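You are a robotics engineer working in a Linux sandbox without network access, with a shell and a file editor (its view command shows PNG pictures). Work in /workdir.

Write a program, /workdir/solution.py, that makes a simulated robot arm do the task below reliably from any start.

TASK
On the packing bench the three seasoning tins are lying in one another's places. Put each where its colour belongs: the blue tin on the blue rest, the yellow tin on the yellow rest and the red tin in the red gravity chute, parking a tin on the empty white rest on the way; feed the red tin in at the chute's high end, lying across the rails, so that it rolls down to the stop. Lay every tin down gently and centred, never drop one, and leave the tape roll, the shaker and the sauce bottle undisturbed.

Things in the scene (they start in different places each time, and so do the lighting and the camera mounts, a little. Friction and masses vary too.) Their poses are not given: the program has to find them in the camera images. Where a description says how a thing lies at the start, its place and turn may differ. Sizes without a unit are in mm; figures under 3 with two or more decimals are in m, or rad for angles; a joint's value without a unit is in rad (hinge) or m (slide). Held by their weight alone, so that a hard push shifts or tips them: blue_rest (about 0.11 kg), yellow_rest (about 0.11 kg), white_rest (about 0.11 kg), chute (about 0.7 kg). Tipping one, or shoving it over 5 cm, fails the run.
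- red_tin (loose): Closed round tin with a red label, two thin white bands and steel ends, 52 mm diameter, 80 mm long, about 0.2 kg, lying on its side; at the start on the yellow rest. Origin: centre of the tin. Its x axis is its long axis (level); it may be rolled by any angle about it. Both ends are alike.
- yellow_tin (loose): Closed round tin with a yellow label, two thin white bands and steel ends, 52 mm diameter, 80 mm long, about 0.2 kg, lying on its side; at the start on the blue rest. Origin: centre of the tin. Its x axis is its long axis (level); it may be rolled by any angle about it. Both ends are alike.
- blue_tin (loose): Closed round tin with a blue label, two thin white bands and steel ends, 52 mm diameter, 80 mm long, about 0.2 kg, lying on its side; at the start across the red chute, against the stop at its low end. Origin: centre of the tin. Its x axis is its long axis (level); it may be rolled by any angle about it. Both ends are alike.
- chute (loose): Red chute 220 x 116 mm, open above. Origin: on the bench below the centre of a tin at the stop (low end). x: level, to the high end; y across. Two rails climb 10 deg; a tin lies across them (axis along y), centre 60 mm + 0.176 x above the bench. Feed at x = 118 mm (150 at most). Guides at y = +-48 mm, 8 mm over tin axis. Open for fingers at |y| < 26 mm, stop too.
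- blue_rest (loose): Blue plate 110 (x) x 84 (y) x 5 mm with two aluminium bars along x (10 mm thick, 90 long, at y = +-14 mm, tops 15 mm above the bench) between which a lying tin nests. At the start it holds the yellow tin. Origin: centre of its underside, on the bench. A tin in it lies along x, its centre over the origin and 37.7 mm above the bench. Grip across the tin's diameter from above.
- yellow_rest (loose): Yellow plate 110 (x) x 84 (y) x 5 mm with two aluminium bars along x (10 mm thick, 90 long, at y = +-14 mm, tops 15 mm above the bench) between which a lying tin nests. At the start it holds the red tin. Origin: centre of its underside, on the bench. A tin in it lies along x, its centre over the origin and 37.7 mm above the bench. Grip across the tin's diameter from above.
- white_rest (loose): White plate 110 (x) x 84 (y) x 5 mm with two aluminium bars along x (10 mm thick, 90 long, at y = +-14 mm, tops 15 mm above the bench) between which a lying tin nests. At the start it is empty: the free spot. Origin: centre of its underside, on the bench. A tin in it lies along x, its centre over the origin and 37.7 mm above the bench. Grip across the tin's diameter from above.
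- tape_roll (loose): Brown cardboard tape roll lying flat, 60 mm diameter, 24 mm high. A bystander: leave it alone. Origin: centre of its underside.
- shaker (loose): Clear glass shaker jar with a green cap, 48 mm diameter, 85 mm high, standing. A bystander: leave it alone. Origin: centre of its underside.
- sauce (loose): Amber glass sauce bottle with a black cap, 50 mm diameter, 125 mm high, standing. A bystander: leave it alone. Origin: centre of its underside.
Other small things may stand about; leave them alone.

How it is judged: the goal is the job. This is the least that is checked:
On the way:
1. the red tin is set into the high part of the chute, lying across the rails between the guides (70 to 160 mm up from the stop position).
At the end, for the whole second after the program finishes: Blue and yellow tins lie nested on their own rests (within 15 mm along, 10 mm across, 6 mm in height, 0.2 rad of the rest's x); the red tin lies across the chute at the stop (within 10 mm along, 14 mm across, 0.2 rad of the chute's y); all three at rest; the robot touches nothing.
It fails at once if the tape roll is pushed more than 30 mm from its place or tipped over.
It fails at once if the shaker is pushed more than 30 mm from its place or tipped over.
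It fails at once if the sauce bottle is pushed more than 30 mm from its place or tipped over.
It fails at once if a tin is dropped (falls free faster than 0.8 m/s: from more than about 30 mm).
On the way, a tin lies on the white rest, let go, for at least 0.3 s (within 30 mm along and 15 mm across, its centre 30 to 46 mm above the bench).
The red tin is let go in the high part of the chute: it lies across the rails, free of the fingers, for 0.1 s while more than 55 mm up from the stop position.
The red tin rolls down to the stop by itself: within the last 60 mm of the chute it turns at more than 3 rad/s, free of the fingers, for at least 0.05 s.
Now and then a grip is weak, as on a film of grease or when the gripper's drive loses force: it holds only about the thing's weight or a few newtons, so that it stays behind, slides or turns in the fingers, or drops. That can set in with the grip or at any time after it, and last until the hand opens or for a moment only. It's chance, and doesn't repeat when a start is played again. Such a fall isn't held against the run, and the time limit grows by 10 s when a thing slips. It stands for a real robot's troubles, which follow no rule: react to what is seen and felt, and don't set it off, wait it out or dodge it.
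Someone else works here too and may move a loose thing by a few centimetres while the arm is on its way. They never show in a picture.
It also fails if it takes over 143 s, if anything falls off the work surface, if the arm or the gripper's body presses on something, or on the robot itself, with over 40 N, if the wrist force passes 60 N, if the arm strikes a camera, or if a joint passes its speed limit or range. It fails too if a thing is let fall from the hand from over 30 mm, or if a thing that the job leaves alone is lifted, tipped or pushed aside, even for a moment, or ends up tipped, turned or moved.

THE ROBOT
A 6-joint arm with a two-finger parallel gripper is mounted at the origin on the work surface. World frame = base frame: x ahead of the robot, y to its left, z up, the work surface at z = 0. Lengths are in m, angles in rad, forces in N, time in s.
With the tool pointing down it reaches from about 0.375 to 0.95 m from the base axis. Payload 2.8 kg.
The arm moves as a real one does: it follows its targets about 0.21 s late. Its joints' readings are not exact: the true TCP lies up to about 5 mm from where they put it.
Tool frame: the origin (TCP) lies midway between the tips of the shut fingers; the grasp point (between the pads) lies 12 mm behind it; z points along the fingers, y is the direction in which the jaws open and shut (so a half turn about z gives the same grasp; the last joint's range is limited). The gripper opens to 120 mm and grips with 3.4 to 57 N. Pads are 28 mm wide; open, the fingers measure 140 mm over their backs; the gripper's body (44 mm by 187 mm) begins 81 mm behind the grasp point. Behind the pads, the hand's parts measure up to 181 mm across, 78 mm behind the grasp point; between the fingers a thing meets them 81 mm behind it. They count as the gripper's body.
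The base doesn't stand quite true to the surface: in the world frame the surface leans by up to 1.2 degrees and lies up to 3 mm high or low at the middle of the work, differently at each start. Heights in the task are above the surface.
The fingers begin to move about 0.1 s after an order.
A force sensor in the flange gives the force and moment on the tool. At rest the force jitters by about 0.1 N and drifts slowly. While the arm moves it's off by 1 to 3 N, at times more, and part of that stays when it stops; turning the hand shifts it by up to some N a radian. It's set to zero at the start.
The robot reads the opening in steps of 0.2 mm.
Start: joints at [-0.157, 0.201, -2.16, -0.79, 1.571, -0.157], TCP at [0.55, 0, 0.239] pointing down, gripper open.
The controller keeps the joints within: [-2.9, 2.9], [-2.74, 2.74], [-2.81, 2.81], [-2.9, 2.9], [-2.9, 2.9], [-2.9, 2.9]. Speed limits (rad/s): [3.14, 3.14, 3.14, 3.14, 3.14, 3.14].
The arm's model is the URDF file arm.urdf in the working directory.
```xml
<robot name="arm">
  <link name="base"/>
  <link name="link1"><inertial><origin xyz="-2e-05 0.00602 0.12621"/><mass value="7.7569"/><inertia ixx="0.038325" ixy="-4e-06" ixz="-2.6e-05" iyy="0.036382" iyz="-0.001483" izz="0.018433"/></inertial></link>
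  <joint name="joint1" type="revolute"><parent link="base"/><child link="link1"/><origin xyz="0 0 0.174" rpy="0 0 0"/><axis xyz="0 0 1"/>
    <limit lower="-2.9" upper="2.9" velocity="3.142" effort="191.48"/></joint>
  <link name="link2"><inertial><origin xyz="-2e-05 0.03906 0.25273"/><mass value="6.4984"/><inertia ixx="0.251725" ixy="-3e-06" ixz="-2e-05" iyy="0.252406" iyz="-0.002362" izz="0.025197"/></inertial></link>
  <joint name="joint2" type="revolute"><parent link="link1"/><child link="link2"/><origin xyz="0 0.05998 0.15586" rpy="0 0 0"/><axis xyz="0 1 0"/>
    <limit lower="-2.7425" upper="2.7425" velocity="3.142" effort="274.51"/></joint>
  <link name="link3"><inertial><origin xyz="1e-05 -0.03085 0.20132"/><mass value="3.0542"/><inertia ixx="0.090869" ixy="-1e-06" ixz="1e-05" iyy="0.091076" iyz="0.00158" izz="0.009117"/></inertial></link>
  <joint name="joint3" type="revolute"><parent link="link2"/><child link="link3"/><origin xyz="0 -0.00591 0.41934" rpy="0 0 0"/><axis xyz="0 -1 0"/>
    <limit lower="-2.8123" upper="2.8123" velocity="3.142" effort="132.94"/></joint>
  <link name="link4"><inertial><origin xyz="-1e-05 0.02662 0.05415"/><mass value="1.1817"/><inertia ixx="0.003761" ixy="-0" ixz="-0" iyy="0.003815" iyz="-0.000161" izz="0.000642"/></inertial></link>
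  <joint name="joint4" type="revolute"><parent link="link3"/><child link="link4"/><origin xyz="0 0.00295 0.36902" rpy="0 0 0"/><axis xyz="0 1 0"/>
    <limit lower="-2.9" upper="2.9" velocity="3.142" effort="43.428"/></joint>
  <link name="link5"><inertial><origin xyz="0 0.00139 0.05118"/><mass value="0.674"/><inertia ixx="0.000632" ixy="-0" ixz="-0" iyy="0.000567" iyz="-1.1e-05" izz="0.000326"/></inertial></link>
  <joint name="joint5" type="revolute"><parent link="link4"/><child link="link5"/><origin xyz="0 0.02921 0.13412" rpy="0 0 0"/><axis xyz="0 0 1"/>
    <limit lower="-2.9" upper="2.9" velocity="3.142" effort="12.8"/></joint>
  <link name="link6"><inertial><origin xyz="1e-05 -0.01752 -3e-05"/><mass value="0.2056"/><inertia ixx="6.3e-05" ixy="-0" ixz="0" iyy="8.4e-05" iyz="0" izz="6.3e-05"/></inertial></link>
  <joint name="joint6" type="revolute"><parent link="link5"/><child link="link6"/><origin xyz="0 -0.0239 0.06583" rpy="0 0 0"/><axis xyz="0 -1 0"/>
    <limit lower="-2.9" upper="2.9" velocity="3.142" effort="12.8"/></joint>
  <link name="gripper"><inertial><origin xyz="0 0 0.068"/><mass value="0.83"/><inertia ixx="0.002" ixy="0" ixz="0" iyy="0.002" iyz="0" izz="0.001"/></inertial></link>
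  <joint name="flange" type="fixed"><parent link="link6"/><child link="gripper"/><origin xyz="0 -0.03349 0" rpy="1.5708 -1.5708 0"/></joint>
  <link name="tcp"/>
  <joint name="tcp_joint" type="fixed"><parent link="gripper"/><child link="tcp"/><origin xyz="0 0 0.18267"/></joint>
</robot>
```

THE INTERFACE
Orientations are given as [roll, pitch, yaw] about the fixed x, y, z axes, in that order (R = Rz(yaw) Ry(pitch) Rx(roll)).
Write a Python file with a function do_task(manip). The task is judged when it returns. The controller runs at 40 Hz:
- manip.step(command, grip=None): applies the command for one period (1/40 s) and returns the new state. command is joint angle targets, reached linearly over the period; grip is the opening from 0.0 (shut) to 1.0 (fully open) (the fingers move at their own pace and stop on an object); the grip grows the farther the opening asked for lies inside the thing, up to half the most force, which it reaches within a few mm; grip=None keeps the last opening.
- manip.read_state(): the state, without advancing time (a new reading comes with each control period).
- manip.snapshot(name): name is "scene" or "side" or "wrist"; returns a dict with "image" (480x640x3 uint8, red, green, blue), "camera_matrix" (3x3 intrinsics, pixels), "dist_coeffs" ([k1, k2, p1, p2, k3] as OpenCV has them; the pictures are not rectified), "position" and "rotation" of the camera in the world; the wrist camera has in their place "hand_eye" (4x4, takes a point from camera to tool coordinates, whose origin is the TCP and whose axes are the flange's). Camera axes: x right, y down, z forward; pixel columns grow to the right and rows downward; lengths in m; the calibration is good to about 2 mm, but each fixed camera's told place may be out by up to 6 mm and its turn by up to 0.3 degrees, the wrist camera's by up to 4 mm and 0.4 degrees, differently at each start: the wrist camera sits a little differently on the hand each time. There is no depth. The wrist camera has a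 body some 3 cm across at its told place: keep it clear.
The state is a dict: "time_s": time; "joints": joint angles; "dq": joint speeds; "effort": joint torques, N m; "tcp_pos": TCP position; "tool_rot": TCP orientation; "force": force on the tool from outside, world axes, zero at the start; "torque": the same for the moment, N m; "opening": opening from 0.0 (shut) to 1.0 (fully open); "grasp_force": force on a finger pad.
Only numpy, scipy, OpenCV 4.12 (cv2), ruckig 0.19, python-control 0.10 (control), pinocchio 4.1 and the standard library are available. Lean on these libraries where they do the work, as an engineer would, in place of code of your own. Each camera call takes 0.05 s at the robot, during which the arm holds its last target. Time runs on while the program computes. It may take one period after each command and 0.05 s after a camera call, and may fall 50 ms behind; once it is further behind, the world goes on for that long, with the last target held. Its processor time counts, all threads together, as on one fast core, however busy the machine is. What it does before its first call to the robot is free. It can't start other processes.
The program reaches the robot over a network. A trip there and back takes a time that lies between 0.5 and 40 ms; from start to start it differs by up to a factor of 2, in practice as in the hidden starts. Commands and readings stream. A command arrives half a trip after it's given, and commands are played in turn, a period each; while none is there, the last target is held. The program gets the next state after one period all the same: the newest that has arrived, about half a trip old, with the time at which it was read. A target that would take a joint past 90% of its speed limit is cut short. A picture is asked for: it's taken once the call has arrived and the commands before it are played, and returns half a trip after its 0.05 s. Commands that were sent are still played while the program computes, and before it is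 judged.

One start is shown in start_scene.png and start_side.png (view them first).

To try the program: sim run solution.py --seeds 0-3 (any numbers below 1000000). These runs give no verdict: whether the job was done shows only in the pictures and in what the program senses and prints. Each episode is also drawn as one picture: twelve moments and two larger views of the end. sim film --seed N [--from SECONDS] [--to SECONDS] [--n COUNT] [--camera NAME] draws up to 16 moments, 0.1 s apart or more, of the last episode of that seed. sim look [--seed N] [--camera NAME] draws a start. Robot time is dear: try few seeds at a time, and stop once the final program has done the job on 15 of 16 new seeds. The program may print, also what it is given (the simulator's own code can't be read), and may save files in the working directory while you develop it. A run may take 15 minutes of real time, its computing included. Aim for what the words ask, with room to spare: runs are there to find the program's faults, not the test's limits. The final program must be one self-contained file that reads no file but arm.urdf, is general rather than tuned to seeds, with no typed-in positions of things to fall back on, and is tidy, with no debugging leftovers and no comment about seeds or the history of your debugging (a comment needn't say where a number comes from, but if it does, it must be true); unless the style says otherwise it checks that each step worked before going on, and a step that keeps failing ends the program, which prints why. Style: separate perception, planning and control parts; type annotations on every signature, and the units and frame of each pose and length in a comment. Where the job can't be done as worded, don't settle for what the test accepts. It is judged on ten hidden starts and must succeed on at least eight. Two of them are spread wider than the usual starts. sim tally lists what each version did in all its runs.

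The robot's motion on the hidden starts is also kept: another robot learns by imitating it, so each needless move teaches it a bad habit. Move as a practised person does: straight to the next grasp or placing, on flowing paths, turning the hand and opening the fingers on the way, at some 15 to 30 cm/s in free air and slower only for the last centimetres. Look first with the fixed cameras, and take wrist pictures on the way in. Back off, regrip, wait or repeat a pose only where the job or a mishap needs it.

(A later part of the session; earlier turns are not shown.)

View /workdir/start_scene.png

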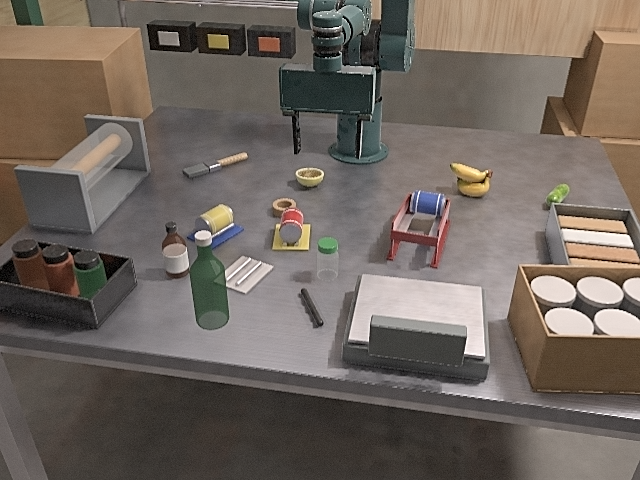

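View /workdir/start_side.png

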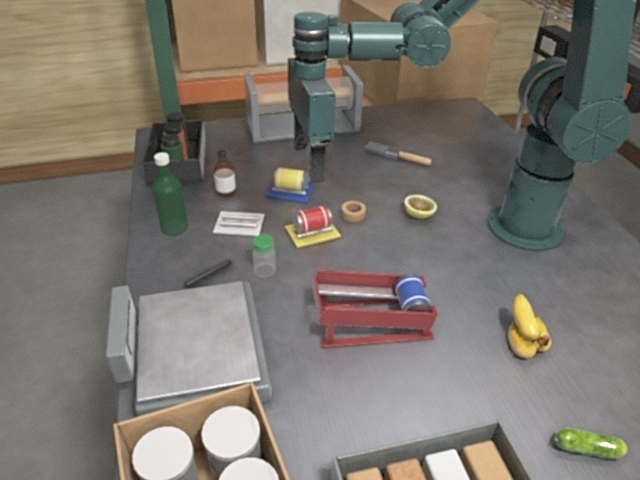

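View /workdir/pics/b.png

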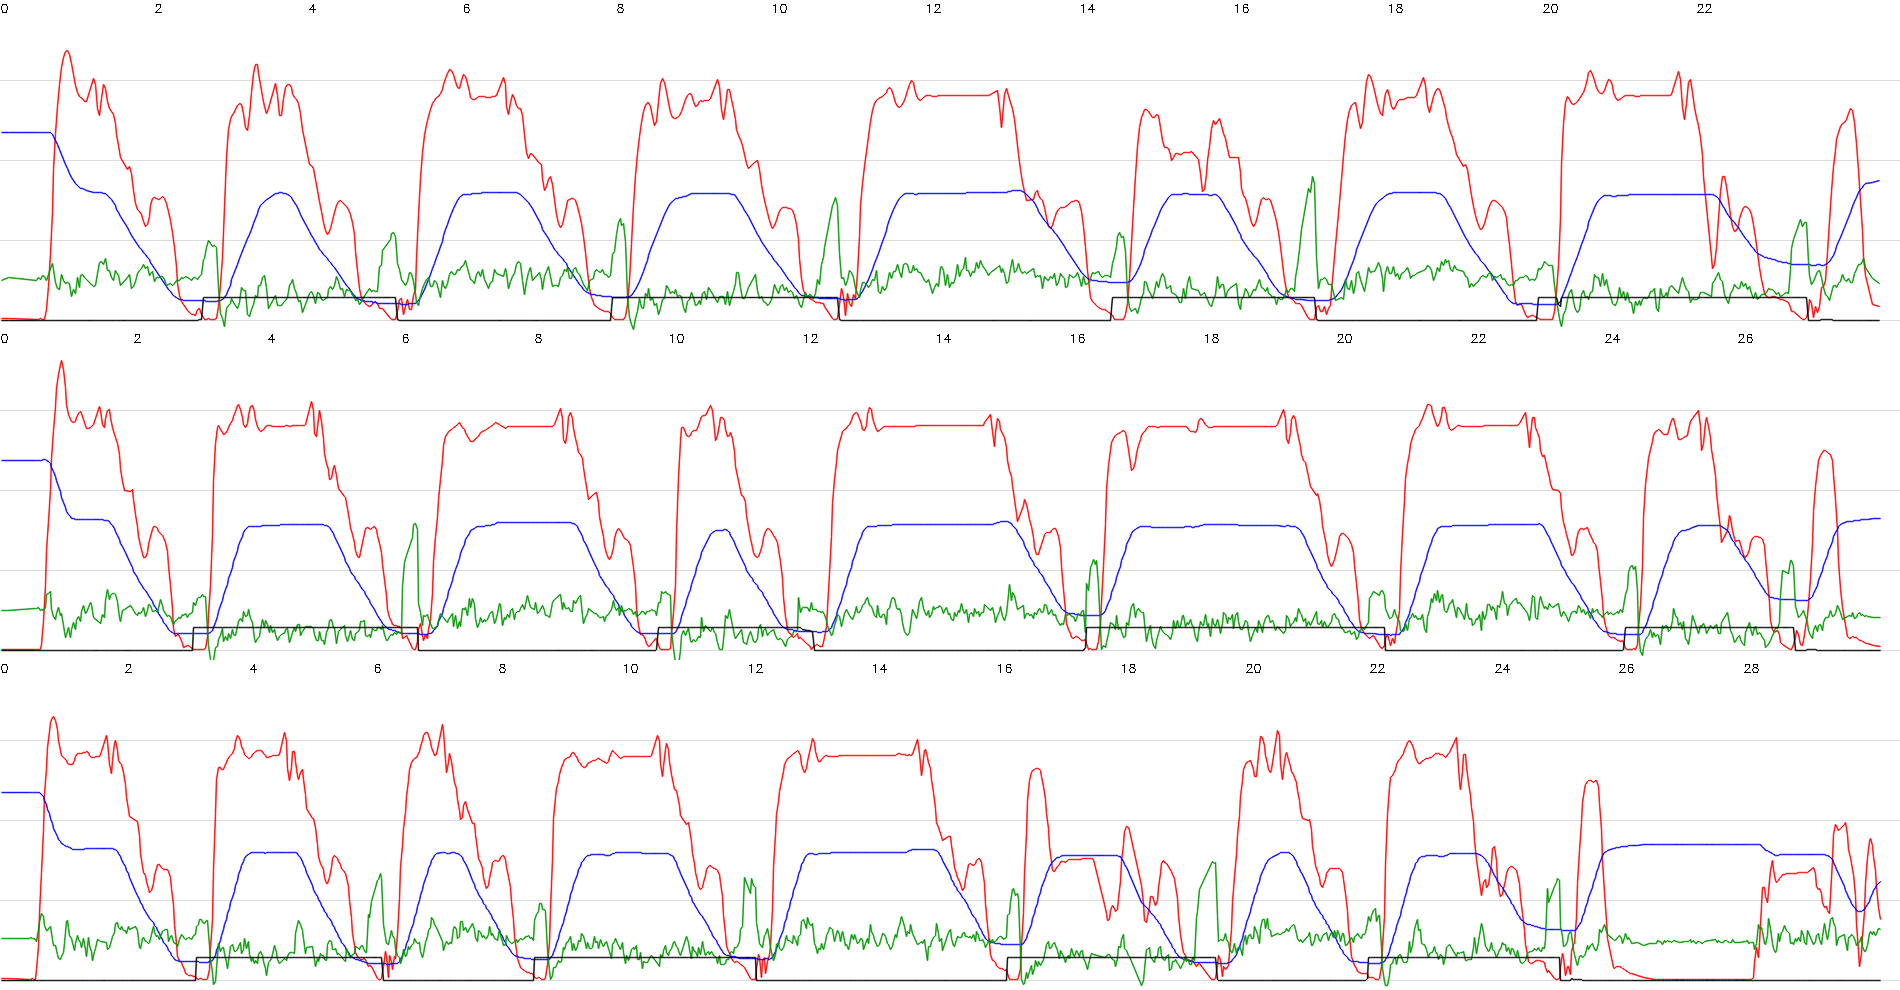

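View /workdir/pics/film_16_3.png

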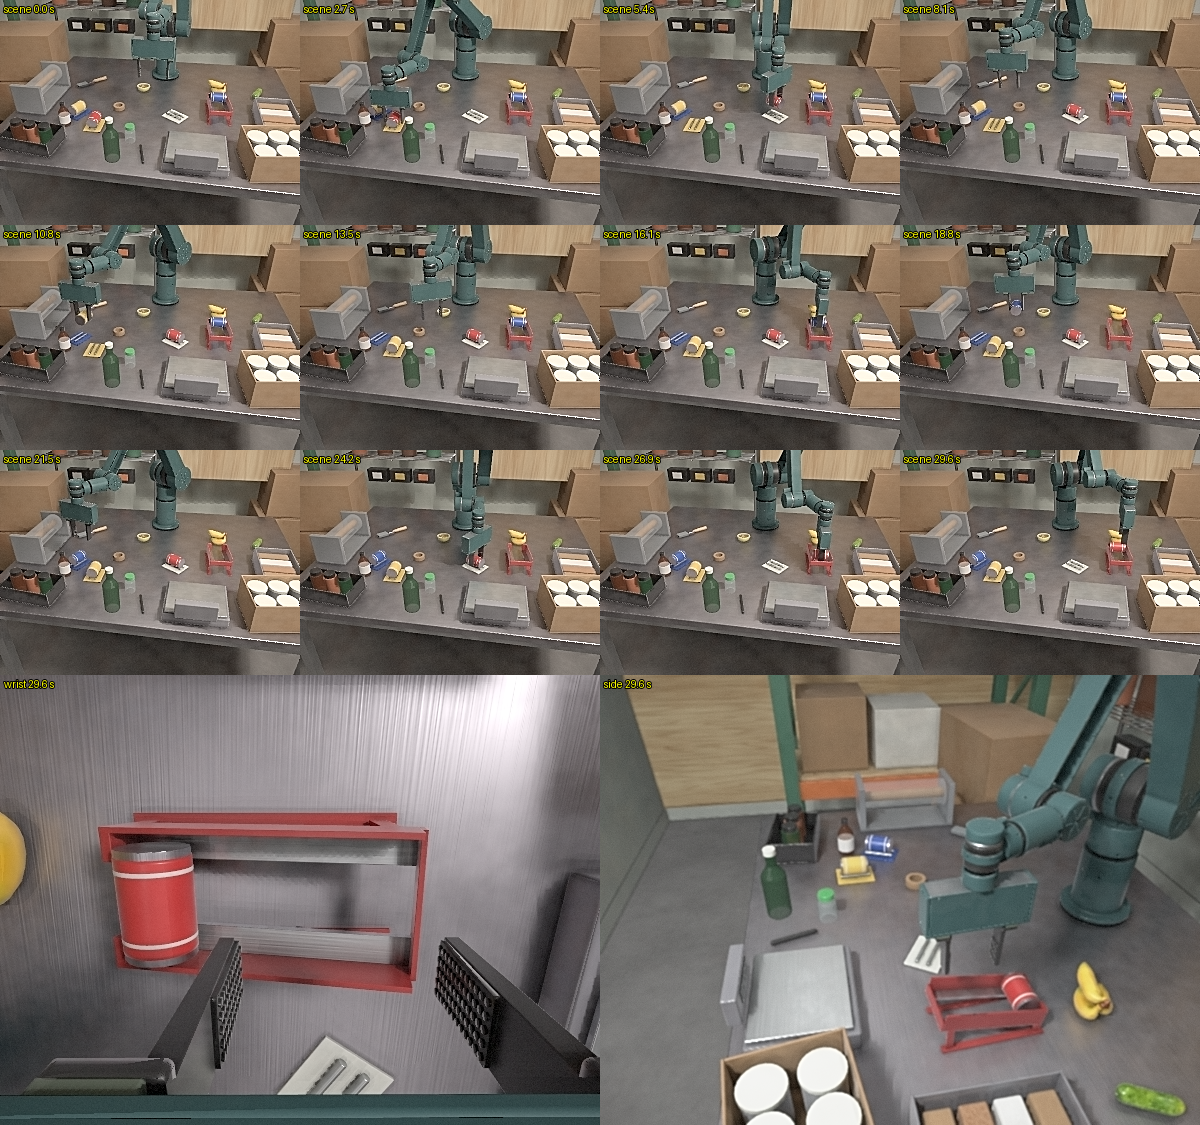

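```bash
cd /workdir; cat > t9.py <<'E'
from dev import *
L=pickle.load(open('data/r4.pkl','rb'));O=[]
for i in (15,25,26):
    s=L['shots'][i];v=logview(s);p=s['tins']['blue'];o=[(HOLDERS[k],q) for k,q in s['holders'].items()]
    f=track(v,TINS['blue'],p,o,ON_PLANE,.03,0) if i>15 else refine(v,TINS['blue'],p,o,HELD_FREEDOM,.003)
    print(fmt(f),colour_match(v,TINS['blue'],f.pose,o),v.sample(v.project(f.pose[:3,3])[None,None]))
    e=visible_edges(v,TINS['blue'],f.pose,o);w=apply(f.pose,e.points);px=v.project(w);off,st=edge_offsets(v,e,px,v.normals(w,e.tangents@f.pose[:3,:3].T),2.5)
    k=2 if i==15 else 8;im=cv2.resize(v.img,None,fx=k,fy=k,interpolation=cv2.INTER_CUBIC)
    for u,a,b in zip(px,off,st): cv2.circle(im,tuple(((u+.5)*k).astype(int)),2,(0,255,0) if abs(a)<2 and b>.3 else (0,0,255) if b<=.3 else (0,255,255),-1)
    u=(v.project(f.pose[:3,3])*k).astype(int);O.append(np.pad(im,((300,300),(300,300),(0,0)))[u[1]:u[1]+600,u[0]:u[0]+600])
cv2.imwrite('pics/a.png',mosaic(O,3))
E
python3 t9.py
```

View /workdir/pics/a.png

```text
[506.2352 107.1069 142.0669] -0.341 s=0.67 n=159 0.9745348383895711 [[[-0.1821 -0.4082  4.8459]]]
[507.7704 100.4113  34.2488] 2.758 s=0.24 n=183 0.8314313961101419 [[[-0.0691 -0.3491  4.6691]]]
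[484.0271  95.5296  34.2465] 2.772 s=0.05 n=141 0.2799003619332062 [[[-0.0054 -0.1132  4.822 ]]]
```

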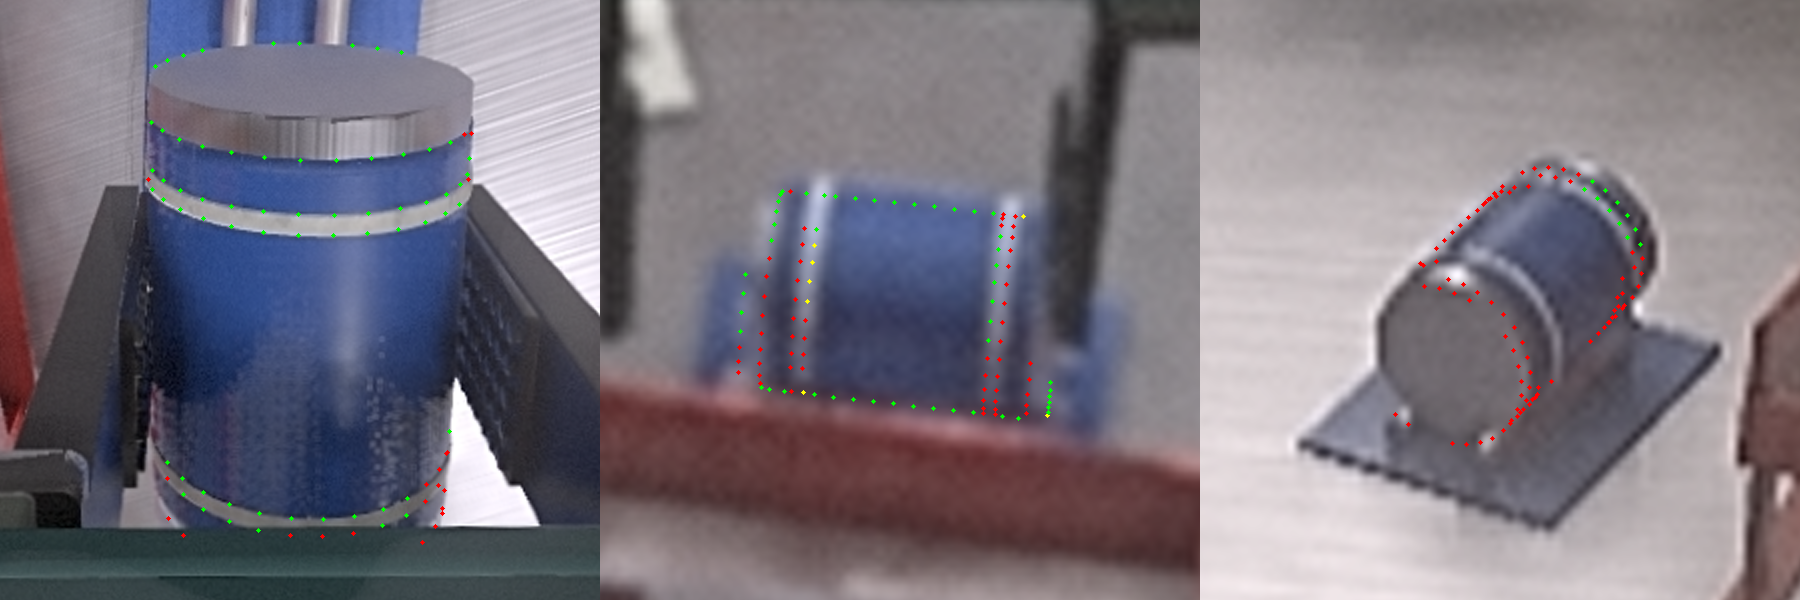

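```bash
cd /workdir; python3 - <<'E'
from ed import edit
edit('0_head.py','box((-23, 23), (-95, 95), (-175, -98), HAND)','box((-26, 26), (-95, 95), (-175, -98), HAND)')
edit('1_vision.py',
'# unit change along the normal: of hue, or else of brightness','# unit change of the features along the normal',
'''        counts = np.where(lengthwise, lengthwise.sum(), (~lengthwise).sum())
        return counts ** -0.7 / (counts ** -0.7).sum()''','''        weights = np.where(lengthwise, lengthwise.mean(), 1 - lengthwise.mean()).clip(0.2) ** -0.7
        return weights / weights.sum()''',
'grey = self.changes[:, 2] != 0','grey = ~self.changes[:, :2].any(1)',
'''    changes = np.c_[hues, ((ahead == WHITE) * 1.0 - (behind == WHITE)) * ~hues.any(1)]
''','''    brighter = ((ahead == WHITE) * 1.0 - (behind == WHITE)) * ~hues.any(1)
    brighter += ((ahead == BAND) * 0.5 - (behind == BAND) * 0.5) * (hues[:, 0] ** 2 > 0.05)
    changes = np.c_[hues, brighter]    # a white band is brighter than a red or blue label
''',
'(strength > 0.3)','(strength > 0.25)',
'return np.clip((along - 1.5 * aside - 0.06) / 0.12, 0, 1)','return np.clip((along - 1.3 * aside - 0.04) / 0.10, 0, 1)',
'''SEATED_FREEDOM = (0.02, 0.02, 0.006, 0.0, 0.01, 0.3)
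LOOSE_FREEDOM''','''TIN_FREEDOM''')
edit('3_world.py','LOOSE_FREEDOM','TIN_FREEDOM',
'''        if not trusted(fit):
            return False
        self.tins[tin] = fit.pose
''','''        if not trusted(fit):
            return False
        fit = levelled(view, body, fit, np.eye(4), self.around(body), TIN_FREEDOM)
        self.tins[tin] = fit.pose
''',
'''        if trusted(fit):
            self.grip = relative(tool, fit.pose)
''','''        if trusted(fit):
            self.grip = relative(tool, levelled(view, body, fit, tool, others, HELD_FREEDOM).pose)
''','if fit.support < 0.72:','if fit.support < 0.68:',
'''class World:''','''def levelled(view: View, body: Body, fit: Fit, frame: Array, others: Sequence[Placed],
             freedom: Sequence[float]) -> Fit:
    """Refits a tin as level in `frame` if its slope is too slight to tell from noise."""
    pose = relative(frame, fit.pose)
    if abs(pose[2, 0]) > 0.08:
        return fit
    level = refine(view, body, frame @ make_pose(pose[:3, 3], heading(pose)), others,
                   np.multiply(freedom, (1, 1, 1, 0, 0, 1)), 0.002)
    return level if trusted(level) else fit


class World:''')
edit('4_plan.py','(float(-np.arcsin(z)) * (abs(z) > 0.06) for z in (axis[2], grip[2, 0]))','-np.arcsin([axis[2], grip[2, 0]])')
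s=open('src/6_job.py').read()
a=s.index('    def make_sure');b=s.index('    def cruise_z')
s=s[:a]+'''    def astray(self, tins: Sequence[str]) -> list[str]:
        """Those of the tins that no camera shows at home, given time to come to rest."""
        arm, world = self.arm, self.world
        for _ in range(3):
            arm.wait(SETTLE_TIME)
            wrist, fixed = arm.look("wrist"), arm.fixed_views()
            tins = [tin for tin in tins if not world.is_home(wrist, fixed, tin)]
            if not tins:
                break
        return tins

'''+s[b:]
open('src/6_job.py','w').write(s)
edit('6_job.py','''        self.rise(self.clear_z + 0.06)
        for tin, holder in HOME.items():
            self.make_sure(tin, holder)
''','''        self.rise(self.clear_z + 0.06)
        for tin in self.astray(list(HOME)):
            print(f"the {tin} tin is not seen in its place")
            self.relocate(tin)
            self.transfer(tin, HOME[tin])
            self.rise(self.clear_z + 0.06)
            if self.astray([tin]):
                raise Failure(f"the {tin} tin does not stay in its place")
''','ATTEMPTS = 5','SETTLE_TIME = 0.5        # s for a tin to stop moving\nATTEMPTS = 5','0.004, -0.015','0.006, -0.014')
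edit('3_world.py','''    def is_in(self''','''    def is_home(self, wrist: View, fixed: Sequence[View], tin: str) -> bool:
        """Whether the tin is seated in its own holder; the wrist camera decides if it sees it."""
        if self.see_tin(wrist, tin):
            return self.holder_of(tin, 1.2) == HOME[tin]
        return any(self.is_in(view, tin, HOME[tin]) for view in fixed)

    def is_in(self''')
E
sed -i 's/if margin<1.6:/if margin<1.6 and np.linalg.norm(t[:3,3]-s[:3,3])<.05:/' harness.txt; sed -i 's/SEATED_FREEDOM/TIN_FREEDOM/' t*.py
python3 t9.py; python3 t5.py; python3 t1.py | cut -c1-58 | awk '/s=/{printf "%s ",$(NF-3)} !/s=/{print ""}'; echo
cat > t10.py <<'E'
from dev import *
np.set_printoptions(precision=1)
for sd in sys.argv[1:]:
    L=pickle.load(open(f'data/r{sd}.pkl','rb'));sh=L['shots']
    w=World([logview(s) for s in sh[:2]]);last=[s for s in sh if 'tins' in s][-1];w.holders=dict(last['holders'])
    fx=[[s for s in sh if s['name']==n][-1] for n in('side','scene')];V=[logview(s) for s in fx]
    w.tins=dict(last['tins']);print(sd,[[int(w.is_in(v,t,h)) for v in V] for t,h in HOME.items()])
    for t in HOME:
        w.tins=dict(last['tins']);del w.tins[t];t0=time.process_time()
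        f=best_of(V,TINS[t],stray_leads(V,w.first_views,COLOURS[t]),w.around(TINS[t]),.02)
        print('   ',t,fmt(f),(f.pose-last['tins'][t])[:3,3]*1e3,round(time.process_time()-t0,2))
E
python3 t10.py 0 1 2 3 4
```

```text
[506.4293 107.1428 142.7384] -0.341 s=0.88 n=129 0.9848866312664455 [[[-0.1843 -0.4124  4.8383]]]
[507.3301 100.4852  34.2496] 2.765 s=0.65 n=187 0.9841598004820074 [[[-0.0698 -0.3489  4.6706]]]
[484.1206  95.7182  34.2464] 2.765 s=0.19 n=141 0.4593622120975741 [[[-0.0053 -0.1135  4.8199]]]
0 [ 0.712 -0.288  0.   ] [[1, 1], [1, 1], [1, 1]] [[0, 0], [0, 0], [0, 0]]
1 [ 0.716 -0.344  0.   ] [[1, 1], [1, 1], [1, 1]] [[0, 0], [0, 0], [0, 0]]
2 [ 0.708 -0.348  0.   ] [[1, 1], [1, 1], [1, 1]] [[0, 0], [0, 0], [0, 0]]
3 [ 0.652 -0.424  0.   ] [[1, 1], [1, 1], [1, 1]] [[0, 0], [0, 0], [0, 0]]
4 [ 0.688 -0.356  0.   ] [[1, 1], [1, 1], [1, 1]] [[0, 0], [0, 0], [0, 0]]
5 [ 0.676 -0.388  0.   ] [[1, 1], [1, 1], [1, 1]] [[0, 0], [0, 0], [0, 0]]
6 [ 0.7   -0.304  0.   ] [[1, 1], [1, 1], [1, 1]] [[0, 0], [0, 0], [0, 0]]
7 None [[1, 1], [1, 1], [1, 1]] [[0, 0], [0, 0], [0, 0]]
8 [ 0.676 -0.348  0.   ] [[1, 1], [1, 1], [0, 1]] [[0, 0], [0, 0], [0, 0]]
9 [ 0.72  -0.344  0.   ] [[1, 1], [1, 0], [1, 1]] [[0, 0], [0, 0], [0, 0]]

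n=318 n=213 n=218 s=0.94 
n=309 s=0.89 n=267 s=0.93 
n=331 s=0.86 s=0.77 n=284 
n=246 s=0.91 s=0.75 n=288 
n=321 s=0.84 n=237 n=306 
n=324 n=233 s=0.77 s=0.97 
n=311 s=0.89 s=0.77 n=288 
n=320 s=0.91 s=0.87 n=284 
n=243 s=0.76 s=0.60 n=275 
n=334 s=0.86 n=235 s=0.97 
0 [[1, 1], [1, 1], [1, 1]]
    red [407.7 247.9  70. ] 1.226 s=0.64 n=76 [-17.3  -4.3   5.5] 0.29
    yellow [412.6  11.2  28.7] 2.436 s=0.75 n=117 [-18.8  -1.2  -9.8] 0.16
    blue [646.3 -38.4  63. ] 0.261 s=0.68 n=168 [16.6 14.7 26.5] 0.21
1 [[1, 0], [1, 0], [1, 0]]
    red [368.  209.6  26. ] 1.813 s=0.59 n=63 [-17.  -29.3 -33. ] 0.3
    yellow [ 522.8 -242.1   26. ] 0.021 s=0.63 n=92 [  0.8 -26.2  -9.1] 0.3
    blue [412.3 239.2  70. ] 1.805 s=0.62 n=117 [-12.2 177.3  32.7] 0.28
2 [[1, 1], [1, 1], [0, 1]]
    red [461.7 329.6  69.2] 1.227 s=0.82 n=98 [11.1 12.8 12.8] 0.06
    yellow [ 558.2 -292.5   26. ] 2.950 s=0.56 n=115 [ 3.8  5.5 -2.5] 0.2
    blue [ 505.3 -149.2   26. ] 2.699 s=0.65 n=119 [ 0.8 -3.1 -4.8] 0.19
3 [[1, 0], [1, 0], [1, 0]]
    red [450.8 371.9  26. ] 2.996 s=0.51 n=99 [ 93.2  53.6 -26.3] 0.29
    yellow [ 624.3 -290.5   26. ] 2.593 s=0.41 n=119 [-14.2 -14.9  -7.6] 0.3
    blue [ 553.1 -334.1   70. ] 2.685 s=0.47 n=113 [ 8.1 60.6 39.2] 0.31
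4 [[1, 1], [1, 1], [1, 0]]
    red [444.4 253.8  70. ] 1.305 s=0.62 n=65 [ -8.  -12.8  14.9] 0.29
    yellow [ 534.4 -351.7   63.2] 0.045 s=0.71 n=113 [13.1 14.1 28. ] 0.11
    blue [518.9 136.   70. ] 2.749 s=0.52 n=201 [12.4 35.2 37.6] 0.16
```

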